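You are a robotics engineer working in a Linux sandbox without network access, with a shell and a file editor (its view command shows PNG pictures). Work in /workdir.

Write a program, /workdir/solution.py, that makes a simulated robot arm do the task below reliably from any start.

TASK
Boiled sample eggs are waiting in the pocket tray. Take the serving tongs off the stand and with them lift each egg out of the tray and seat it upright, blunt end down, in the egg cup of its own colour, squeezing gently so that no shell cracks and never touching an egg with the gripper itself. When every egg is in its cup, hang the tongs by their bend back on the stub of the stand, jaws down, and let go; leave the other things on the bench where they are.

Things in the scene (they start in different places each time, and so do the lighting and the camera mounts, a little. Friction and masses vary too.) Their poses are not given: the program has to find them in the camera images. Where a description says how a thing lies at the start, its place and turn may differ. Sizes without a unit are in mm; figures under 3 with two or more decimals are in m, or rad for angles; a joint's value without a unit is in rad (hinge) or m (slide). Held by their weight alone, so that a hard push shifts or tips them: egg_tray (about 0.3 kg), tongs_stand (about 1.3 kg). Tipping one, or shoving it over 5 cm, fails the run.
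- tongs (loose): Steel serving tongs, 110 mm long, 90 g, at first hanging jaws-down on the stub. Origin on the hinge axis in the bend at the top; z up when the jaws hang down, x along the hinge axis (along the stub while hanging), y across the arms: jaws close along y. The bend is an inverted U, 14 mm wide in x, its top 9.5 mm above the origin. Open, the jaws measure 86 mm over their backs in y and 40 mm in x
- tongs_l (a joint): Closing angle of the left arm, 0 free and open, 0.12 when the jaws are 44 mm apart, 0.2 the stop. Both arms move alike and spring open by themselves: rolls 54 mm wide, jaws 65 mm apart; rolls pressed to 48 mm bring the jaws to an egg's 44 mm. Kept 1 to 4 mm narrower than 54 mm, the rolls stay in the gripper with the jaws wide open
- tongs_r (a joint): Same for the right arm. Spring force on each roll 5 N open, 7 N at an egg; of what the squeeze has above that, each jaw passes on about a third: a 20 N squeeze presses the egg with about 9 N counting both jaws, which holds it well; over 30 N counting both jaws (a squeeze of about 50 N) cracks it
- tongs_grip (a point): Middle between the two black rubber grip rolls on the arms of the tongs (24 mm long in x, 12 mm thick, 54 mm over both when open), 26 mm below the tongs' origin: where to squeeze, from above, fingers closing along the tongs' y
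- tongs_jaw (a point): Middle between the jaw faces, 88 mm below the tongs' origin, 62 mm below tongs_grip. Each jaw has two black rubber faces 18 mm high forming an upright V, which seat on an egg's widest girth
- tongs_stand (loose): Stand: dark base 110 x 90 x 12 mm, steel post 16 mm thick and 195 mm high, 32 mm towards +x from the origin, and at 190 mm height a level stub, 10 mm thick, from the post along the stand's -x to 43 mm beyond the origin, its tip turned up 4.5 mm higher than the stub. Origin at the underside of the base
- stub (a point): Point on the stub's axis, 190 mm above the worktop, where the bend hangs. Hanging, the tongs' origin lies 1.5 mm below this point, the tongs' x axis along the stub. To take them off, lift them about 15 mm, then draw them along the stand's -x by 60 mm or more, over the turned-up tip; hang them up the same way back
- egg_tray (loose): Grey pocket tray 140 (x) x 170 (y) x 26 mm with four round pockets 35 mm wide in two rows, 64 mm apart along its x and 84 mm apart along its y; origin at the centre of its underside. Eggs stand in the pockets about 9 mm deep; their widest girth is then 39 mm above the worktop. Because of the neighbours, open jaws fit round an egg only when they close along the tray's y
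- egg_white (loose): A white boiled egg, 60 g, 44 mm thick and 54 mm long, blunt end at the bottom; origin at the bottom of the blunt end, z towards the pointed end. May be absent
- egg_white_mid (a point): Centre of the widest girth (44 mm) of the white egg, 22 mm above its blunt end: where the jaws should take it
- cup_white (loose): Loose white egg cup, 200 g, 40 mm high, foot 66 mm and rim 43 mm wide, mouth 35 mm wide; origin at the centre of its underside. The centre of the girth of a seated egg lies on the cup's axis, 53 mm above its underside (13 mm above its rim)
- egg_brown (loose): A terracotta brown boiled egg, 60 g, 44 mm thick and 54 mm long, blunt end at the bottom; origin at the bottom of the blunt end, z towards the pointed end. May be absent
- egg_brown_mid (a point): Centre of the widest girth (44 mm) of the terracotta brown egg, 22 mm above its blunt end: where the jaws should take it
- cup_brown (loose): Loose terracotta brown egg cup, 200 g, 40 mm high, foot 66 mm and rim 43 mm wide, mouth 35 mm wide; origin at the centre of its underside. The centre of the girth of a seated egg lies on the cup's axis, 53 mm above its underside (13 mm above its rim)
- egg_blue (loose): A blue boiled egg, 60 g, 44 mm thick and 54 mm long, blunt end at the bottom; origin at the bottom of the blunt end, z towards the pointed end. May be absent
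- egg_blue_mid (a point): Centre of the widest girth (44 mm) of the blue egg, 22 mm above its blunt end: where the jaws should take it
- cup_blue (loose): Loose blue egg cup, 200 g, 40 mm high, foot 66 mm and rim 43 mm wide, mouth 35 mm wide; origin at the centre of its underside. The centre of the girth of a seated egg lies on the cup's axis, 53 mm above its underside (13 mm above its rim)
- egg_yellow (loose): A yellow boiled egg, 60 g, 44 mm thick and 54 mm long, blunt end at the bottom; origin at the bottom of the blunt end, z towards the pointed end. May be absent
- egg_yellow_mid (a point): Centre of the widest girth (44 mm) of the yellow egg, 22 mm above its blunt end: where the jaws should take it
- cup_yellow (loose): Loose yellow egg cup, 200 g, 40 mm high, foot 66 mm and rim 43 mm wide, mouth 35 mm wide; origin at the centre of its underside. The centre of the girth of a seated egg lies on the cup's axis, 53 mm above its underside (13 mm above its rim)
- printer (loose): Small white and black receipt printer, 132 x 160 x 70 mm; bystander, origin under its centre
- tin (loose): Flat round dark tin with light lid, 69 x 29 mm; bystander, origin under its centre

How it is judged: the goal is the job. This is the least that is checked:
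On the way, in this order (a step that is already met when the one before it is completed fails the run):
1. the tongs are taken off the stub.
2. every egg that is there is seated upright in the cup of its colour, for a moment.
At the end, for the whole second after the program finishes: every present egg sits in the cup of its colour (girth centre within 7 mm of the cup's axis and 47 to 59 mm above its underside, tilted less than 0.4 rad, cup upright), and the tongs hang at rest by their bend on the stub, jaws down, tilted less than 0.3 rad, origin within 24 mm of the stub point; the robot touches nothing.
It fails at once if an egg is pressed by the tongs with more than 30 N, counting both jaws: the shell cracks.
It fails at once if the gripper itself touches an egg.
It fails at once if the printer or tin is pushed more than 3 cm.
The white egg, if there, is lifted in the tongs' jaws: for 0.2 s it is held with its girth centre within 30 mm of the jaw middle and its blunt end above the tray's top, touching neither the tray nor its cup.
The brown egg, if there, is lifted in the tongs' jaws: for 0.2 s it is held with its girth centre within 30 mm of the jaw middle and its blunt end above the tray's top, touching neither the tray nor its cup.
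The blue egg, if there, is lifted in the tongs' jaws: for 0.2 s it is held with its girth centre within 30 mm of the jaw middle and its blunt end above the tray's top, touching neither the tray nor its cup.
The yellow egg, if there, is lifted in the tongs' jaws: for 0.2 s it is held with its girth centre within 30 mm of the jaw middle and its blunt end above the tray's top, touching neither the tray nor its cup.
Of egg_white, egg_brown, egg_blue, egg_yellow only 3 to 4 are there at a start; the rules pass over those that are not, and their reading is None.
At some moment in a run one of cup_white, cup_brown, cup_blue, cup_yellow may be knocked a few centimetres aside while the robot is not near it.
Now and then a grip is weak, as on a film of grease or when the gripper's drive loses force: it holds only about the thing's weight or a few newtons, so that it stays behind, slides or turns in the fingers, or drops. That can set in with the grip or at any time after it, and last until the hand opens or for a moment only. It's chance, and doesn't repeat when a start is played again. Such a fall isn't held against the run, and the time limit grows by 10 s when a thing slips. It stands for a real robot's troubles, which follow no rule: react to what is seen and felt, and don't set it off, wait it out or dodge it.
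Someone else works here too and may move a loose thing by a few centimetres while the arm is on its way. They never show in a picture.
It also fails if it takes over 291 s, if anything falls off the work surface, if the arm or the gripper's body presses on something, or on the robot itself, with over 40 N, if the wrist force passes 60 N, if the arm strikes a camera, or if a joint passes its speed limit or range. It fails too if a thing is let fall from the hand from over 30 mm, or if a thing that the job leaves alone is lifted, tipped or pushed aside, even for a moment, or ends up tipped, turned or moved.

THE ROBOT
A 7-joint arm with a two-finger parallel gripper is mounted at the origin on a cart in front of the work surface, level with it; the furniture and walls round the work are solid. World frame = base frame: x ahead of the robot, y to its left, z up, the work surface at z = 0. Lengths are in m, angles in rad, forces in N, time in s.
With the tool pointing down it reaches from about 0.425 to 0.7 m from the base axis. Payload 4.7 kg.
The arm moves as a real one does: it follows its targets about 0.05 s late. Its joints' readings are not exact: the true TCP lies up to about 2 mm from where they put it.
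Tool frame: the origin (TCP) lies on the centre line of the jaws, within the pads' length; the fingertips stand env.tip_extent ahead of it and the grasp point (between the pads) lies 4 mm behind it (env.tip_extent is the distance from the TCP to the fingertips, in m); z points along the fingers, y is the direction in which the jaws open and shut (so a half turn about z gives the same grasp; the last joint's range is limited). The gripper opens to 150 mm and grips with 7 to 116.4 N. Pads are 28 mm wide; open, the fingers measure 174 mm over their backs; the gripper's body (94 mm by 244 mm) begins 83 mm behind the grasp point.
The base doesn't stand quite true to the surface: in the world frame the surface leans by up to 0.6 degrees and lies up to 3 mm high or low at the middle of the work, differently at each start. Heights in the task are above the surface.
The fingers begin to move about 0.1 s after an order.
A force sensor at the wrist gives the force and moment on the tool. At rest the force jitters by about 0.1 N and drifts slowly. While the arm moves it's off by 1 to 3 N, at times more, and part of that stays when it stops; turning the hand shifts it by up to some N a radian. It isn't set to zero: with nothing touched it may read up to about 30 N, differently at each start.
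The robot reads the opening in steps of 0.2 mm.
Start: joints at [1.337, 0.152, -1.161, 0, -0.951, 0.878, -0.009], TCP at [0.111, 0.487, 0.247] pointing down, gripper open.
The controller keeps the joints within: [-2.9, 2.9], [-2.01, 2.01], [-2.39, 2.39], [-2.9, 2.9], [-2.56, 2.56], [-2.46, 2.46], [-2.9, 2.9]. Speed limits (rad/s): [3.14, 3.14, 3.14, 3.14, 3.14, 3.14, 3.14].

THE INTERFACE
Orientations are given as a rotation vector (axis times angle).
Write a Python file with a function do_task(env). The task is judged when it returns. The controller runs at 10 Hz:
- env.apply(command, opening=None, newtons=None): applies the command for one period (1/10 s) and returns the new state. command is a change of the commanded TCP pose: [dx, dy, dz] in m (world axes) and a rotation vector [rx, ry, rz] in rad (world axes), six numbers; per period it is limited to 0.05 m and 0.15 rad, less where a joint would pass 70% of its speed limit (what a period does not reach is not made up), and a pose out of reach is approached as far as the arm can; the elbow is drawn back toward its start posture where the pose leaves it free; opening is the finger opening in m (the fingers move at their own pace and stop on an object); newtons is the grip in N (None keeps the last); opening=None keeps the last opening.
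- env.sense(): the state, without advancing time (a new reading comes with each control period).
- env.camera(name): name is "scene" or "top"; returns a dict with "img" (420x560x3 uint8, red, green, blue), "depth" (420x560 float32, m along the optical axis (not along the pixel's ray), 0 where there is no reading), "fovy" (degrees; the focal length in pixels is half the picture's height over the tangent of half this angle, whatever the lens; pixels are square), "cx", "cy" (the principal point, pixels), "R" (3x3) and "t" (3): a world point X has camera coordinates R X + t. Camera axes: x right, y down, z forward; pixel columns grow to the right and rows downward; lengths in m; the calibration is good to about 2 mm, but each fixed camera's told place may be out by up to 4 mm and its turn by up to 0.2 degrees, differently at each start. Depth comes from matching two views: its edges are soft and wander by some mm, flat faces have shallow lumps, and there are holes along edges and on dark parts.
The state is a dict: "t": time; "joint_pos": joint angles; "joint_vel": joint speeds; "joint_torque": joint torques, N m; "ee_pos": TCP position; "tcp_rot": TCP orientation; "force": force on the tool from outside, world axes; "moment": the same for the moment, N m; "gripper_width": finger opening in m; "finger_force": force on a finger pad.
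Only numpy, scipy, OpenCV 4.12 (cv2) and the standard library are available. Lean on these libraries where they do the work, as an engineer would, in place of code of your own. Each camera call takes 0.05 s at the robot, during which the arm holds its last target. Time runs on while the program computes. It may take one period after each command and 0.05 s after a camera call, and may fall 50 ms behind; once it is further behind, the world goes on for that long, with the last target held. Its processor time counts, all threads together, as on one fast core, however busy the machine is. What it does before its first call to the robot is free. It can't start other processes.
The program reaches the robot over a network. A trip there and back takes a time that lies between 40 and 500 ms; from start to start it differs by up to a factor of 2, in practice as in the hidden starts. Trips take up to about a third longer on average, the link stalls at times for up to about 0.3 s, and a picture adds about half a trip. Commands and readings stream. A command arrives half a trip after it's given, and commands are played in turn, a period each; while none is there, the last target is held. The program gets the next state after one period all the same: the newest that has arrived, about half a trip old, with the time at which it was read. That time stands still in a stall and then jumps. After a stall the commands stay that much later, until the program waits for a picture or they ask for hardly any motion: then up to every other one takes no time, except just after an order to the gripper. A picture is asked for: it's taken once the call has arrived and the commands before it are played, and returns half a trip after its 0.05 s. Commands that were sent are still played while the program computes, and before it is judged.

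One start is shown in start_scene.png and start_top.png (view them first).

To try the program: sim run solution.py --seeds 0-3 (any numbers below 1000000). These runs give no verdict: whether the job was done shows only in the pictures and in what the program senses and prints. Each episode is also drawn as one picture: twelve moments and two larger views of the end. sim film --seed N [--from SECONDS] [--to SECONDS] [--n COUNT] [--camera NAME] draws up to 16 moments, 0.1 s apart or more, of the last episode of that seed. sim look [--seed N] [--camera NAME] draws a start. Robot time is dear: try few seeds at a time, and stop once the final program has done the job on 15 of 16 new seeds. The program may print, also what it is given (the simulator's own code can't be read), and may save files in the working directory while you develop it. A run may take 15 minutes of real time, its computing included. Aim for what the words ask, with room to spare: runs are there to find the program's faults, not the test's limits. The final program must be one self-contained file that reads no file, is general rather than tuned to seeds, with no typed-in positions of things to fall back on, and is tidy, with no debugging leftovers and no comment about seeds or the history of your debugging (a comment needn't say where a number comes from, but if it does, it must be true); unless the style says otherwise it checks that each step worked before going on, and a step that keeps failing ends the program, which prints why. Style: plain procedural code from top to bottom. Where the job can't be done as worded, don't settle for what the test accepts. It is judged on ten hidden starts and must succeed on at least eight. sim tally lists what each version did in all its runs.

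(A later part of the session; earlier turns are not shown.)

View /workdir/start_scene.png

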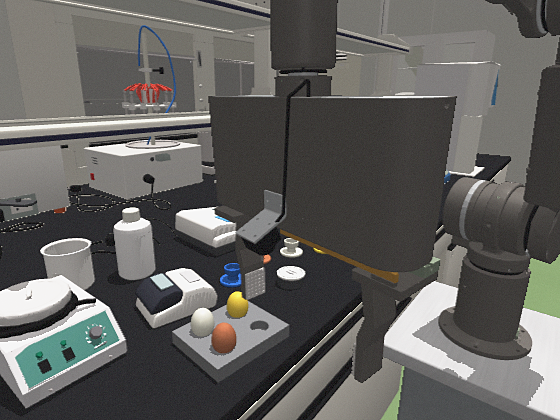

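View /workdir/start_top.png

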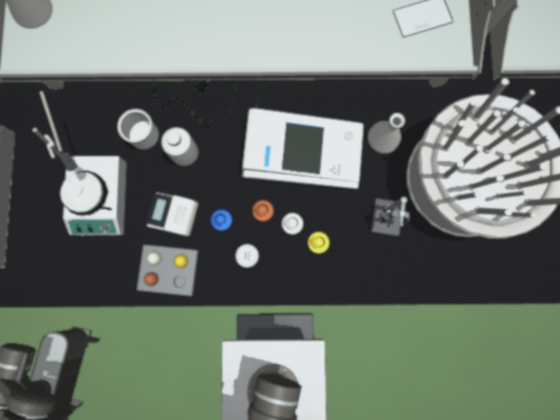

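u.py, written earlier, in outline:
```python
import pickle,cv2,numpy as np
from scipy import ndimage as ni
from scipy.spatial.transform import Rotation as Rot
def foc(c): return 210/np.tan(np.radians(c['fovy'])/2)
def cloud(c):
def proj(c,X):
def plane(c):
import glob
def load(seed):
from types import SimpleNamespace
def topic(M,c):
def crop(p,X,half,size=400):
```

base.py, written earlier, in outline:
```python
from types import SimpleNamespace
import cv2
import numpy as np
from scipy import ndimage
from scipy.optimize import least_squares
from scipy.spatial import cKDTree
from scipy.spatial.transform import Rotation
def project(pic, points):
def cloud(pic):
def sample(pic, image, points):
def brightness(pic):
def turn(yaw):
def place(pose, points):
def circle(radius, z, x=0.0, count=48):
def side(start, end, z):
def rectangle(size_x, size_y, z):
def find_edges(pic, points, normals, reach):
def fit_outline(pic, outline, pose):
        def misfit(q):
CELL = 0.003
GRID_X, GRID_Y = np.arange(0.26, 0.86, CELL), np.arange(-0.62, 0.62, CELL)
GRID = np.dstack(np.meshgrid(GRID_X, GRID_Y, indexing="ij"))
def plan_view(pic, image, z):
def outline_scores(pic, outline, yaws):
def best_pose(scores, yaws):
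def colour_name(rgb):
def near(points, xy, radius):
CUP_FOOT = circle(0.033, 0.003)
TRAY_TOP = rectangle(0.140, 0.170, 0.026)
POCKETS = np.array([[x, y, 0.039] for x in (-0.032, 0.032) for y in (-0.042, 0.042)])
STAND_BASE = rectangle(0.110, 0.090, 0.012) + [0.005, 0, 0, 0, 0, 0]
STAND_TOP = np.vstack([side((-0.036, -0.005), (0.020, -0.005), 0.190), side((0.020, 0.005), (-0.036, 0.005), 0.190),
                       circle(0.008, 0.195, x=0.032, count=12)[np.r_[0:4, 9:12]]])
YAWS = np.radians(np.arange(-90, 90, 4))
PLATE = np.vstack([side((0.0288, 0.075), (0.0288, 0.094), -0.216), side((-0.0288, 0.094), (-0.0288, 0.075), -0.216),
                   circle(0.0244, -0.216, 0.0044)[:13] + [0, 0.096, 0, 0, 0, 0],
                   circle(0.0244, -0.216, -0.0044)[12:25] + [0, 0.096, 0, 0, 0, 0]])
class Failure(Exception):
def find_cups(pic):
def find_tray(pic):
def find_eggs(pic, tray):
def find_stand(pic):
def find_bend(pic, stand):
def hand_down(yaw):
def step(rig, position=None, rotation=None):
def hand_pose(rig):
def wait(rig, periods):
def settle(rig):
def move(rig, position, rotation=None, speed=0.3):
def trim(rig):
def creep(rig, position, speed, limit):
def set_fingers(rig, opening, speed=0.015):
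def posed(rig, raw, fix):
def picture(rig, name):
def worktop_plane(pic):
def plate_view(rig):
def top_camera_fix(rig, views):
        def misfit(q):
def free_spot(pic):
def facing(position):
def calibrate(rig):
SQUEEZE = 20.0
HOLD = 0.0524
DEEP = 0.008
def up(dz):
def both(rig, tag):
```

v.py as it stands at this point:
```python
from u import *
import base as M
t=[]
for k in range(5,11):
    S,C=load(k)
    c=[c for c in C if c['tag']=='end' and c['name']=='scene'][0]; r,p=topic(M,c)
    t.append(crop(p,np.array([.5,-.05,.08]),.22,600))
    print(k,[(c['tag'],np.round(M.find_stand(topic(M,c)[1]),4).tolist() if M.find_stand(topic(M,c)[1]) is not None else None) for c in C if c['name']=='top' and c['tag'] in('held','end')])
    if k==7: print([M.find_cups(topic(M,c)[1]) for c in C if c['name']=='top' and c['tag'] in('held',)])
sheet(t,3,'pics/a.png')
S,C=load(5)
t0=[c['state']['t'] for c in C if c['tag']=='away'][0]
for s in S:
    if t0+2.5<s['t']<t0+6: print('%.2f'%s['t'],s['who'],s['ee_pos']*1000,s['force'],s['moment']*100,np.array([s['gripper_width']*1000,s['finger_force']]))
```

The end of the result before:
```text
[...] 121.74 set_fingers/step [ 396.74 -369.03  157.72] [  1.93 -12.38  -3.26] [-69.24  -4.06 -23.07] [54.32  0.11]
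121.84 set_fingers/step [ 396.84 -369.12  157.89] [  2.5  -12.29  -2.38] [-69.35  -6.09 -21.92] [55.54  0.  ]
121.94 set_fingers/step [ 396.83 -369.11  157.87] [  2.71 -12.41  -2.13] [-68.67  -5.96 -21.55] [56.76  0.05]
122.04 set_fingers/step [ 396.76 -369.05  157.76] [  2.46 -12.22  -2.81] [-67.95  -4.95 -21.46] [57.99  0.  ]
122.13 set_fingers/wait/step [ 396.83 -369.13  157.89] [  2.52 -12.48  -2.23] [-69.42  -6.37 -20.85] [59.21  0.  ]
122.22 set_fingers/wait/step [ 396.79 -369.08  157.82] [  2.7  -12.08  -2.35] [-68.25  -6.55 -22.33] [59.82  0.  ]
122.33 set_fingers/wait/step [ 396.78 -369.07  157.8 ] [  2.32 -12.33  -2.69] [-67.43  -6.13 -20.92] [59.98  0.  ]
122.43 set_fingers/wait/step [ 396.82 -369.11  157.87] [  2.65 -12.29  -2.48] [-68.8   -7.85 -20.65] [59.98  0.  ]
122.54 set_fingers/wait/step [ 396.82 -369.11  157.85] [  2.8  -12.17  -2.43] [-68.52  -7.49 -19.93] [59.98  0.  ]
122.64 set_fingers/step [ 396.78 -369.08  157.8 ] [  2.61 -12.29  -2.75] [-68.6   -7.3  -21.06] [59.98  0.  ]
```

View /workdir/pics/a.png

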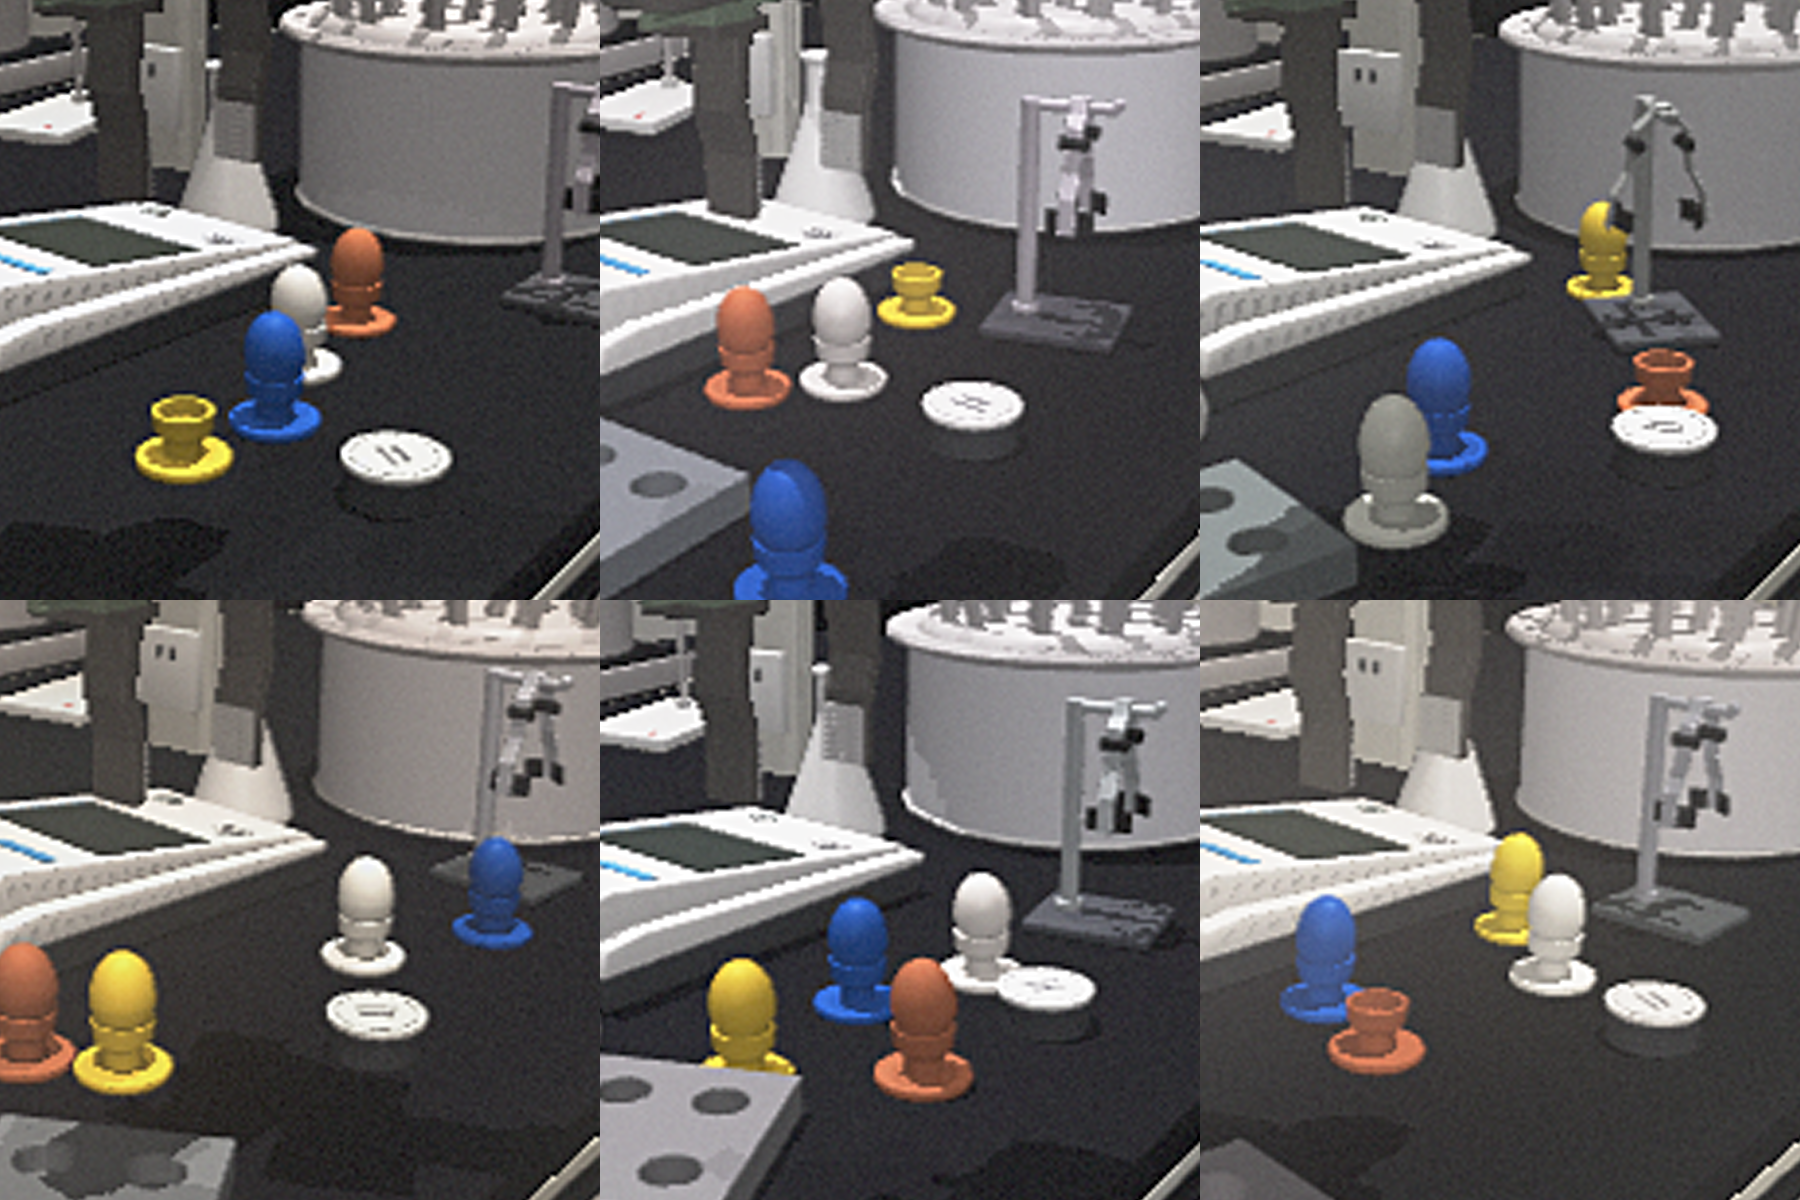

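```bash
cd /workdir; cat > v.py <<'E'
from u import *
import base as M
t=[]
for k in (4,2):
  S,C=load(k)
  cs=[c for c in C if c['name']=='scene' and c['tag']=='inspect']
  for c,mode in ((cs[1],'y'),(cs[2],'x')):
    r,p=topic(M,c); r.state=c['state']; pos,rot=M.hand_pose(r)
    print(rot.inv().apply(-p['R'].T@p['t']-pos))
    a,z=np.meshgrid(np.arange(-60,60,.125),np.arange(-55,75,.125))
    P=np.dstack([a,0*a+39,z]) if mode=='y' else np.dstack([0*a,a,z])
    im=M.sample(p,p['img'][...,::-1].copy(),(rot.apply(P.reshape(-1,3)/1000)+pos).reshape(P.shape))
    im=(255*(im/255)**.6).astype('u1')
    for g in range(-60,80,10):
        cv2.line(im,((g+60)*8,0),((g+60)*8,2000),(0,255,0) if g else (0,0,255)); cv2.line(im,(0,(g+55)*8),(2000,(g+55)*8),(0,255,0) if g else (0,0,255))
    t.append(im)
sheet(t,2,'pics/a.png')
E
python3 v.py
```

View /workdir/pics/a.png

```text
[-0.09  0.59 -0.24]
[ 0.59  0.1  -0.24]
[-0.07  0.59 -0.23]
[ 0.59  0.08 -0.23]
```

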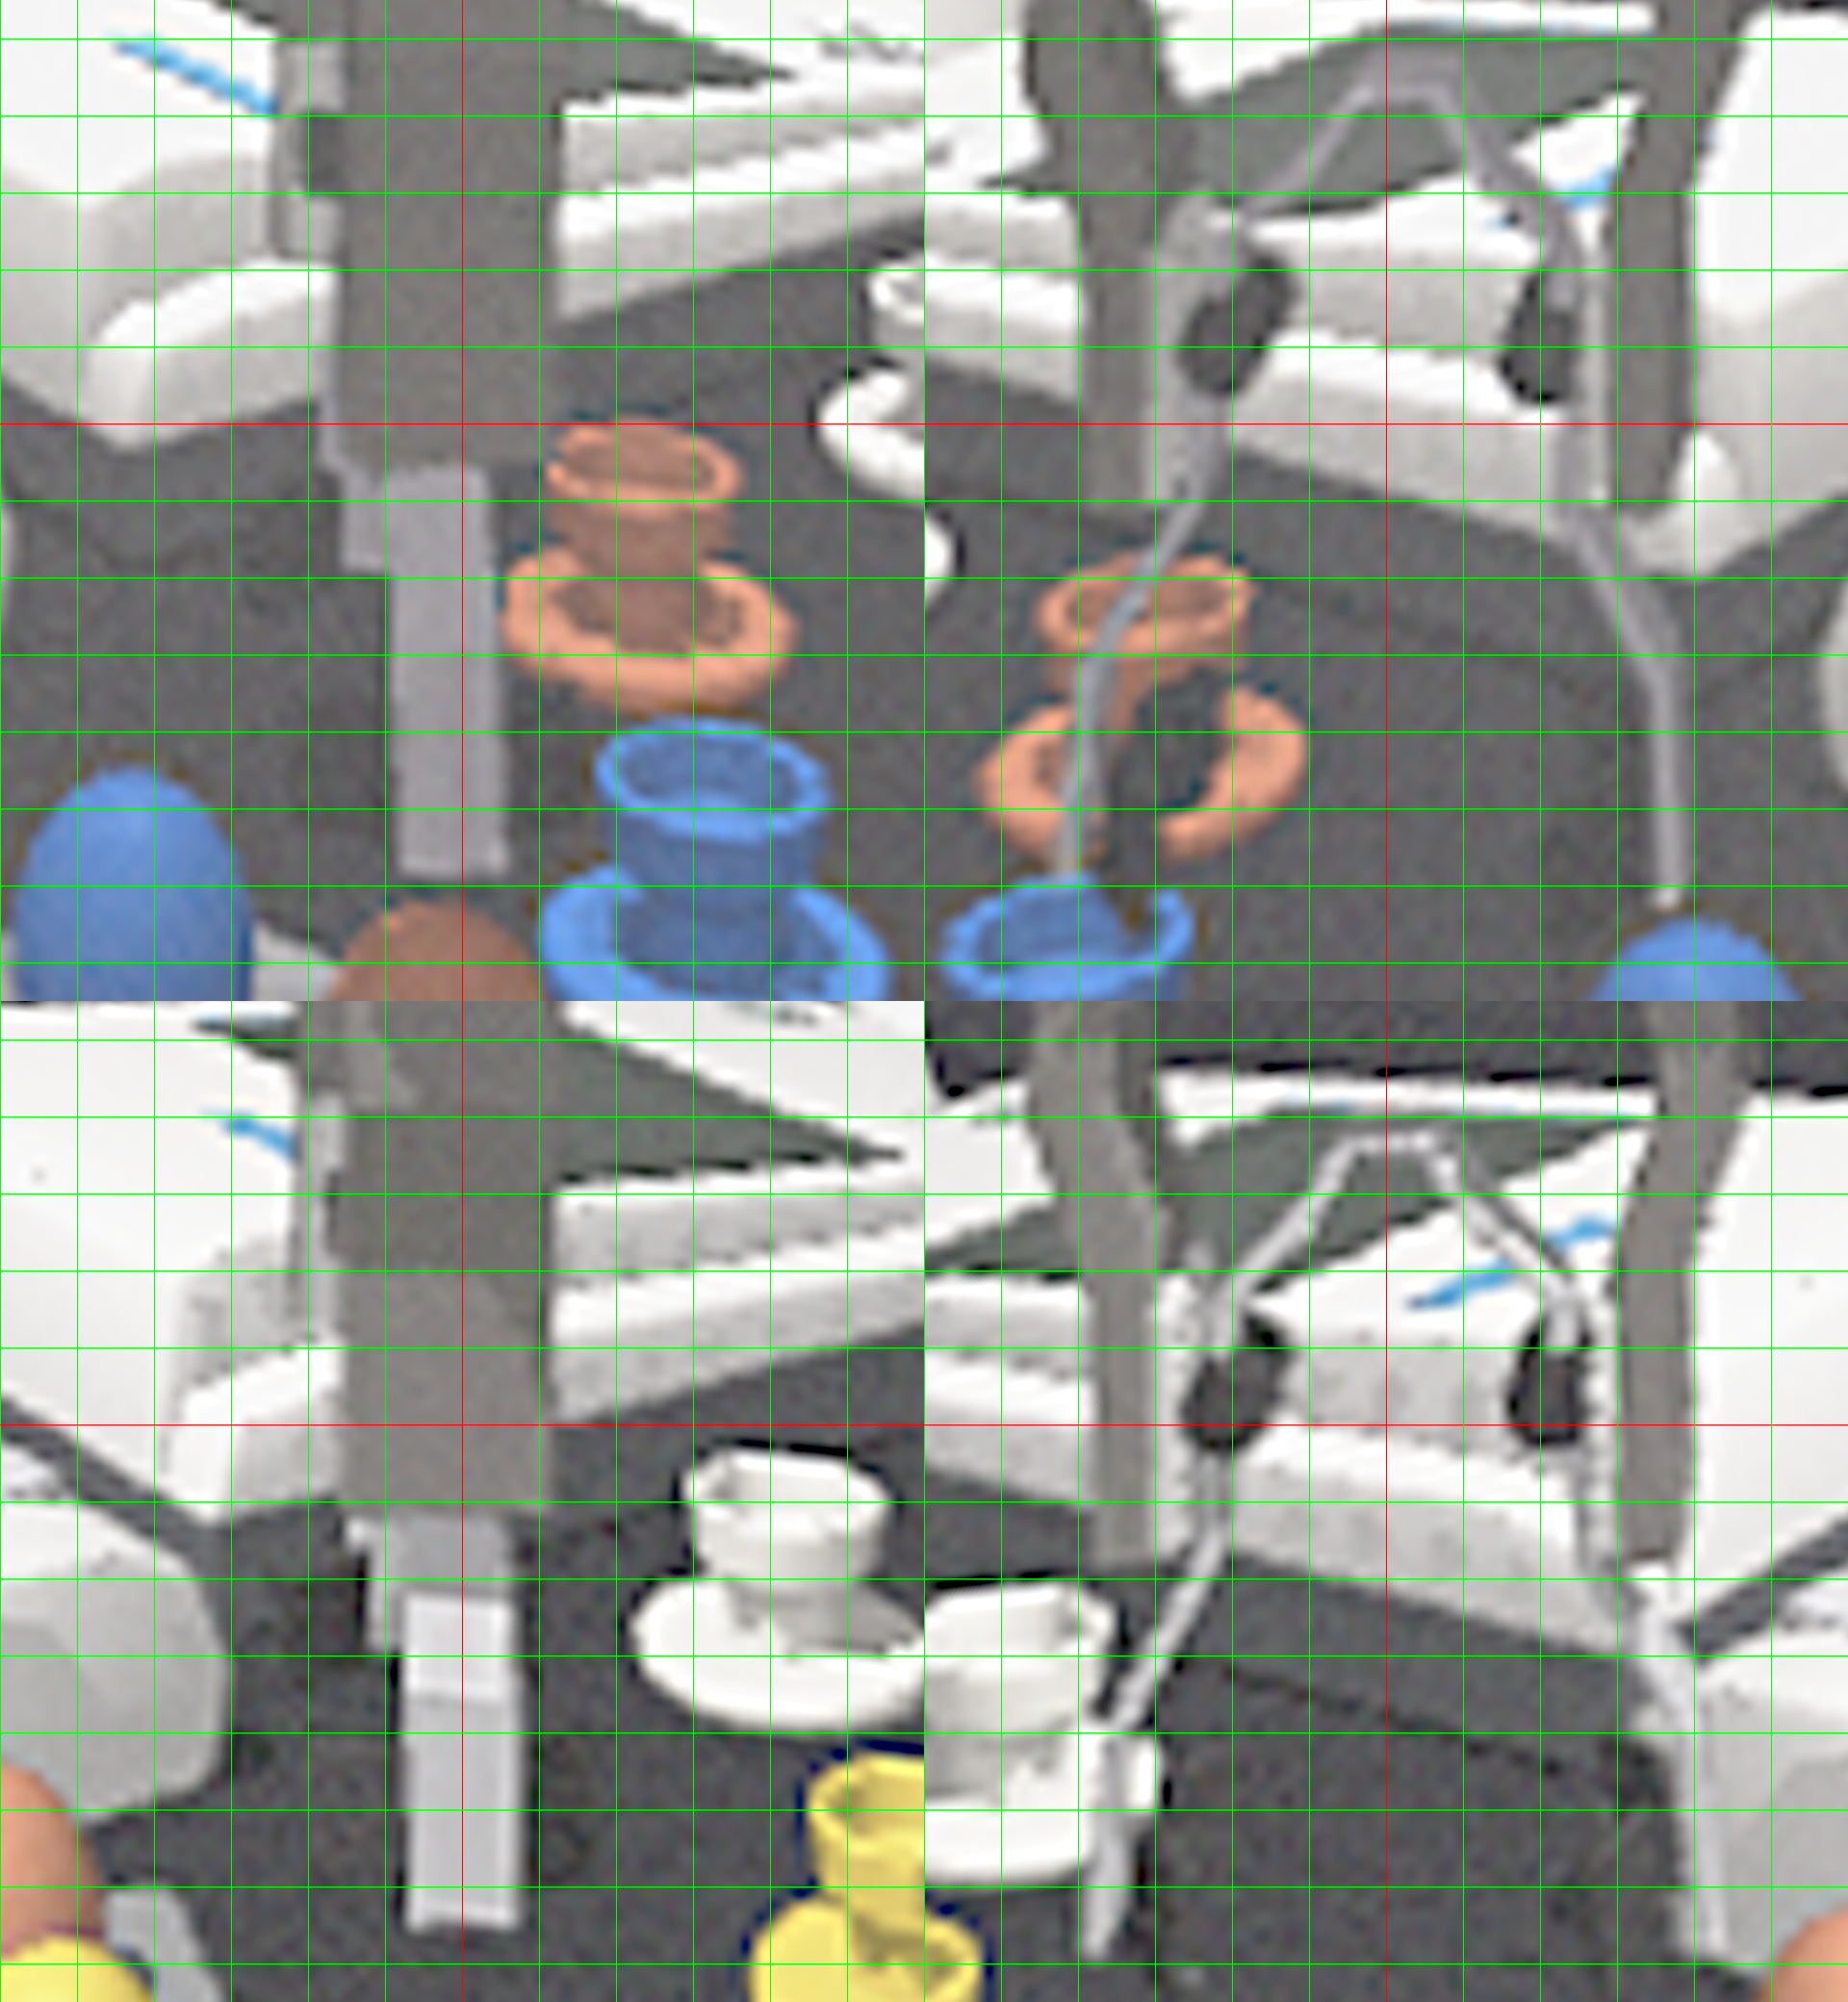

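```bash
cd /workdir; cat > inhand.py <<'E'
from base import *
import itertools
GRIP_DEPTH=0.010

def strokes(lines):
    """Points along straight pieces, every 3 mm, with a second point a little further along each piece."""
    rows = []
    for start, end in np.array(lines, float) / 1000:
        length = np.linalg.norm(end - start)
        points = np.linspace(start, end, int(length / 0.003) + 2)
        rows.append(np.stack([points, points + (end - start) / length * 0.001], axis=1))
    return np.vstack(rows)


def lookup(image, pixels):
    return cv2.remap(image, pixels.astype(np.float32), None, cv2.INTER_LINEAR, borderMode=cv2.BORDER_REPLICATE)


def edge_support(gradients, pixels):
    """How well the picture's edges, of either sense, follow each set of projected strokes: 0 to 1."""
    along = pixels[:, :, 1] - pixels[:, :, 0]
    along /= np.linalg.norm(along, axis=-1, keepdims=True)
    gx, gy = (lookup(g, pixels[:, :, 0]) for g in gradients)
    across = np.abs(gx * along[..., 1] - gy * along[..., 0])
    return np.mean(across / (np.hypot(gx, gy) + 0.15), axis=1)


def combinations(*axes):
    return np.stack(np.meshgrid(*axes, indexing="ij"), axis=-1).reshape(-1, len(axes))


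def tongs_in_hand(rig, pic):
    position, rotation = hand_pose(rig)
    view = {**pic, "R": pic["R"] @ rotation.as_matrix(), "t": pic["t"] + pic["R"] @ position}
    facing_camera = np.r_[np.sign(-view["R"].T @ view["t"])[:2], 1]
    level = np.log(cv2.GaussianBlur(brightness(pic), (0, 0), 0.6) + 5)
    gradients = np.gradient(level)[::-1]
    w = rig.state["gripper_width"] * 500
    fingers = strokes([[(-14, w + 12.5, -22), (-14, w + 12.5, 6)], [(14, w + 3, -22), (14, w + 3, 6)],
                       [(-12, w + 12.5, 8), (12, w + 12.5, 8)], [(-12, w + 12.5, 8), (12, w + 12.5, 8)], [(14, w + 4, 8), (14, w + 11, 8)],
                       [(14, -w - 12.5, -22), (14, -w - 12.5, 6)], [(14, -w - 4, 8), (14, -w - 11, 8)]]) * facing_camera
    shifts = combinations(*[np.arange(-4, 4.1, 0.25)] * 2)
    fs = edge_support(gradients, project(view, fingers) + shifts[:, None, None])
    shift = shifts[fs.argmax()]
    view["centre"] = view["centre"] + shift

    closing = (27 - w) / 26
    def arm(x, y, z):
        return x, y - np.sign(y) * closing * (z + 26), z
    lines = [[arm(x, s * 27, 20), arm(x, s * 39.5, 42)] for x in (-7, 7) for s in (-1, 1)]
    lines += [[arm(x, 41.5, 44), arm(x, 42.5, 69)] for x in (-7, 7)]
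    lines += [[arm(-6, 42.5, 71), arm(6, 42.5, 71)]] * 3
    lines += [[arm(x, -8, -31), arm(x, -21, -16)] for x in (-7, 7)]
    arms = strokes(lines) * facing_camera
    roll = np.array([[x, 6 - w, z] for z in (0, -8, 8) for x in (-8, -4, 0, 4, 8)]) / 1000 * facing_camera

    def score(slips):
        turns = Rotation.from_rotvec(np.c_[slips[:, 3], slips[:, 2], 0 * slips[:, 0]]).as_matrix()
        grips = np.c_[slips[:, 0], 0 * slips[:, 0], slips[:, 1] - GRIP_DEPTH]
        edges = project(view, (arms.reshape(-1, 3) @ turns.transpose(0, 2, 1) + grips[:, None])).reshape(len(slips), -1, 2, 2)
        levels = lookup(level, project(view, roll @ turns.transpose(0, 2, 1) + grips[:, None])).reshape(-1, 3, 5)
        dark = np.clip(np.minimum(levels[:, 1], levels[:, 2]) - levels[:, 0], 0, 1).mean(axis=1)
        return edge_support(gradients, edges) + 0.2 * dark - 0.01 * np.linalg.norm(slips / [0.005, 0.005, 0.1, 0.05], axis=1)

    slips = combinations(np.arange(-0.009, 0.0091, 0.003), np.arange(-0.006, 0.0181, 0.002), np.arange(-0.6, 0.61, 0.04), [-0.06, 0, 0.06])
    best = slips[np.argsort(-score(slips))[:12]]
    slips = (best[:, None] + combinations(*[[-1, -0.5, 0, 0.5, 1]] * 4) * [0.002, 0.0015, 0.03, 0.04]).reshape(-1, 4)
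    scores = score(slips)
    rig.dbg=(view,fingers,arms,roll)
    return slips[scores.argmax()], scores.max(), shift, fs.max()
E
cat > v.py <<'E'
from u import *
import inhand as M, time,sys
t=[];R={}
for k in range(0,11):
  S,C=load(k)
  for c in C:
    if c['name']!='scene' or c['tag'] not in('gripped','tray','inspect','overegg','held','overcup','placed','stand2','away'): continue
    r,p=topic(M,c); r.state=c['state']; t0=time.process_time(); s,sc,sh,fs=M.tongs_in_hand(r,p); dt=time.process_time()-t0
    view,f,a,ro=r.dbg; T=Rot.from_rotvec([s[3],s[2],0]); g=np.array([s[0],0,s[1]-.01]); jaw=(T.apply([0,0,.062])+g-[0,0,.052])*1000
    cam=-view['R'].T@view['t']; ang=np.degrees(np.arctan2(abs(cam[0]),abs(cam[1])))
    R.setdefault(c['tag'],[]).append(np.r_[k,ang,s[:2]*1000,s[2:],jaw,sc,sh,fs])
    if np.abs(jaw).max()>4 and len(t)<20 or k==4 and c['tag'] in ('held','away'):
        im=crop(view,np.array([0,0,.015]),.07); X=np.array([0,0,.015]); u0=M.project(view,X); kk=200/(.07/(view['R']@X+view['t'])[2]*view['f'])
        for P,col in ((f[:,0],(0,255,0)),(T.apply(a[:,0])+g,(0,0,255)),(T.apply(ro)+g,(255,0,255))):
            for q in (M.project(view,P)-u0)*kk+200: cv2.circle(im,(int(q[0]),int(q[1])),1,col,-1)
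        cv2.putText(im,f"{k} {c['tag']} {jaw.round(0)}",(5,20),0,.6,(0,255,255)); t.append(im)
for k,v in R.items():
    v=np.array(v); print(k,len(v),'\n',v.mean(0),'\n',v.std(0),'\n',np.abs(v).max(0),'minscore',v[:,9].min())
print(np.array(R['held']),dt)
sheet(t,5,'pics/a.png')
E
python3 v.py
```

View /workdir/pics/a.png

```text
gripped 10 
 [ 5.2  22.99  2.8   0.1   0.08 -0.01  7.56  0.49 -0.19  0.56 -0.5  -0.17  0.55] 
 [3.25 7.72 4.21 0.94 0.05 0.02 5.6  1.26 1.07 0.08 0.89 0.97 0.04] 
 [10.   35.34 11.    1.5   0.19  0.04 17.5   2.48  1.85  0.74  2.    1.5   0.65] minscore 0.45754701424359795
tray 10 
 [ 5.2  30.26 -0.1   0.82  0.02  0.05  1.33 -2.97  0.68  0.6  -0.55 -0.12  0.56] 
 [3.25 0.75 1.58 0.56 0.02 0.04 2.   2.36 0.49 0.06 1.07 1.04 0.04] 
 [10.   31.22  3.    2.    0.06  0.1   5.1   6.19  1.8   0.73  2.25  1.75  0.65] minscore 0.5207700166368908
inspect 18 
 [ 3.67 44.05  1.28  1.83  0.12  0.02  8.29 -1.3   0.79  0.57 -0.47 -0.33  0.54] 
 [ 3.13 24.47  3.28  2.77  0.14  0.03 10.99  1.71  3.3   0.08  1.24  1.45  0.04] 
 [10.   82.47 10.   12.75  0.48  0.08 37.08  4.95 12.5   0.72  2.75  2.5   0.61] minscore 0.37951169426608566
overegg 33 
 [ 5.3  45.32  1.55  0.45  0.07 -0.02  5.78  1.53 -0.07  0.61 -0.92 -0.5   0.51] 
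 [ 3.25 20.71  5.    3.33  0.1   0.04  6.86  2.52  3.51  0.07  1.02  1.44  0.07] 
 [10.   84.85 11.   18.    0.44  0.1  27.38  6.17 17.8   0.75  2.75  4.    0.63] minscore 0.4481503992164258
held 32 
 [ 5.47 40.25  1.5  -0.1   0.06  0.01  5.12 -0.31 -0.5   0.56 -0.77 -0.27  0.49] 
 [ 3.16 18.8   5.45  1.46  0.09  0.04  7.22  2.24  1.59  0.06  1.    1.38  0.05] 
 [10.   72.91 11.    2.75  0.22  0.1  24.22  6.17  4.22  0.68  2.75  2.75  0.57] minscore 0.4505659860664487
overcup 32 
 [ 5.47 45.04  0.88 -0.25  0.01  0.01  1.22 -0.62 -0.49  0.61 -0.79 -0.16  0.52] 
 [ 3.16 10.31  2.7   2.07  0.08  0.03  6.07  1.88  2.24  0.07  1.04  1.14  0.08] 
 [10.   63.2   7.    7.5   0.31  0.08 24.89  4.88  7.55  0.76  2.5   3.    0.62] minscore 0.48499907044155655
placed 32 
 [ 5.47 45.04  0.56 -0.21 -0.01  0.   -0.1  -0.23 -0.63  0.61 -0.8  -0.03  0.51] 
 [ 3.16 10.31  2.95  1.7   0.11  0.02  7.99  1.5   1.89  0.07  1.03  1.32  0.07] 
 [10.   63.19  7.    7.5   0.37  0.06 22.41  3.72  7.58  0.76  2.5   4.    0.63] minscore 0.48109325308764145
stand2 9 
 [ 5.78 38.82  0.44  0.14  0.04  0.02  2.92 -0.96  0.03  0.64 -1.14 -0.17  0.5 ] 
 [2.9  1.03 1.77 1.   0.03 0.02 3.12 1.4  1.03 0.08 1.07 1.42 0.05] 
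 [10.   40.2   4.    2.    0.11  0.04 10.8   2.48  1.9   0.75  2.5   2.25  0.57] minscore 0.5315401402154138
away 9 
 [ 5.78 23.96  3.56 -0.08  0.02 -0.    4.82  0.14 -0.42  0.57 -0.78 -0.25  0.55] 
 [ 2.9  17.86  4.81  0.61  0.1   0.04  8.02  2.29  0.77  0.07  0.71  0.99  0.06] 
 [10.   70.36 11.    1.25  0.19  0.06 19.4   3.71  1.86  0.69  1.75  1.5   0.64] minscore 0.4566052667381573
[[  0.    44.49   1.    -2.     0.1    0.     6.88   0.    -2.28   0.52   0.75  -0.25   0.41]
 [  0.    44.37   1.    -2.     0.11  -0.02   7.81   1.24  -2.39   0.53   0.75  -0.5    0.41]
 [  1.    40.82  -3.     0.75   0.09   0.     2.57   0.     0.5    0.62   0.     0.75   0.46]
 [  1.    40.76  -2.     0.75   0.07   0.     2.03   0.     0.62   0.61  -0.5    0.5    0.48]
 [  1.    40.79   1.    -2.     0.1   -0.02   6.88   1.24  -2.29   0.64  -2.     1.25   0.48]
 [  2.    72.91  11.    -2.75   0.21  -0.06  23.92   3.69  -4.22   0.68  -0.75   2.75   0.53]
 [  2.    72.87  11.    -2.75   0.2   -0.06  23.31   3.69  -4.1    0.68  -0.75   2.75   0.52]
 [  2.    72.87  11.    -2.     0.22  -0.06  24.22   3.69  -3.54   0.66  -1.     2.     0.56]
 [  2.    72.91  11.     0.     0.18   0.04  21.79  -2.47  -1.     0.63  -1.25   1.75   0.55]
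 [  4.    34.    -3.    -0.75   0.06   0.     0.41   0.    -0.84   0.5    0.5   -1.     0.42]
 [  4.    33.87  -3.     0.     0.05   0.02   0.1   -1.24  -0.09   0.52  -0.25  -1.25   0.43]
 [  4.    33.84  -2.    -0.5    0.07   0.02   2.03  -1.24  -0.64   0.53  -0.25  -1.25   0.43]
 [  5.    20.07   2.     0.5   -0.05   0.    -1.1    0.     0.42   0.57  -2.5   -1.5    0.56]
 [  5.    19.92   2.     0.    -0.05   0.    -1.41   0.    -0.09   0.54  -2.75  -1.5    0.55]
 [  5.    20.07   2.     0.    -0.05  -0.02  -1.1    1.24  -0.09   0.56  -2.5   -1.5    0.55]
 [  6.    44.27  -3.     1.25   0.08   0.     1.95   0.     1.05   0.45  -0.25  -1.75   0.48]
 [  6.    44.13  -1.     0.5    0.05  -0.02   2.1    1.24   0.41   0.47  -0.75  -1.75   0.49]
 [  6.    44.16  -4.     1.25   0.11  -0.02   2.5    1.24   0.9    0.47  -0.75  -2.     0.48]
 [  7.    60.66  -7.     2.     0.13   0.08   1.03  -4.94   1.28   0.51  -0.25   0.75   0.5 ]
 [  7.    60.72 -10.     2.75   0.2    0.1    2.3   -6.15   1.21   0.51   0.     0.75   0.5 ]
 [  7.    60.7   -7.     2.     0.15   0.1    2.25  -6.17   1.     0.52  -0.25   0.75   0.49]
 [  8.    15.17   8.    -0.75  -0.09   0.     2.43   0.    -1.     0.48  -2.    -1.25   0.55]
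 [  8.    15.1    8.     0.    -0.09   0.     2.12   0.    -0.28   0.48  -2.    -1.75   0.57]
 [  8.    15.21   8.     1.5   -0.09   0.02   2.12  -1.24   1.21   0.48  -1.75  -1.5    0.57]
 [  8.    15.18   8.     2.    -0.09   0.02   2.43  -1.24   1.74   0.52  -2.    -2.25   0.55]
 [  9.    22.01   2.     0.     0.     0.     2.     0.     0.     0.64   0.25   0.25   0.51]
 [  9.    21.95   1.    -0.5    0.01   0.     1.62   0.    -0.5    0.58   0.5    0.5    0.49]
 [  9.    21.93   1.     0.75   0.02   0.     1.93   0.     0.74   0.58   0.25  -0.25   0.48]
 [  9.    22.01   1.     0.     0.02   0.     1.93   0.    -0.01   0.62   0.5    0.25   0.5 ]
 [ 10.    53.43   1.     0.75   0.07   0.02   5.34  -1.24   0.59   0.56  -1.25  -1.75   0.44]
 [ 10.    53.34   1.    -2.     0.09   0.     6.57   0.    -2.25   0.57  -1.25  -0.25   0.43]
 [ 10.    53.38   1.    -2.     0.07   0.02   5.03  -1.24  -2.14   0.57  -1.25  -0.25   0.44]] 0.1942461100000017
```

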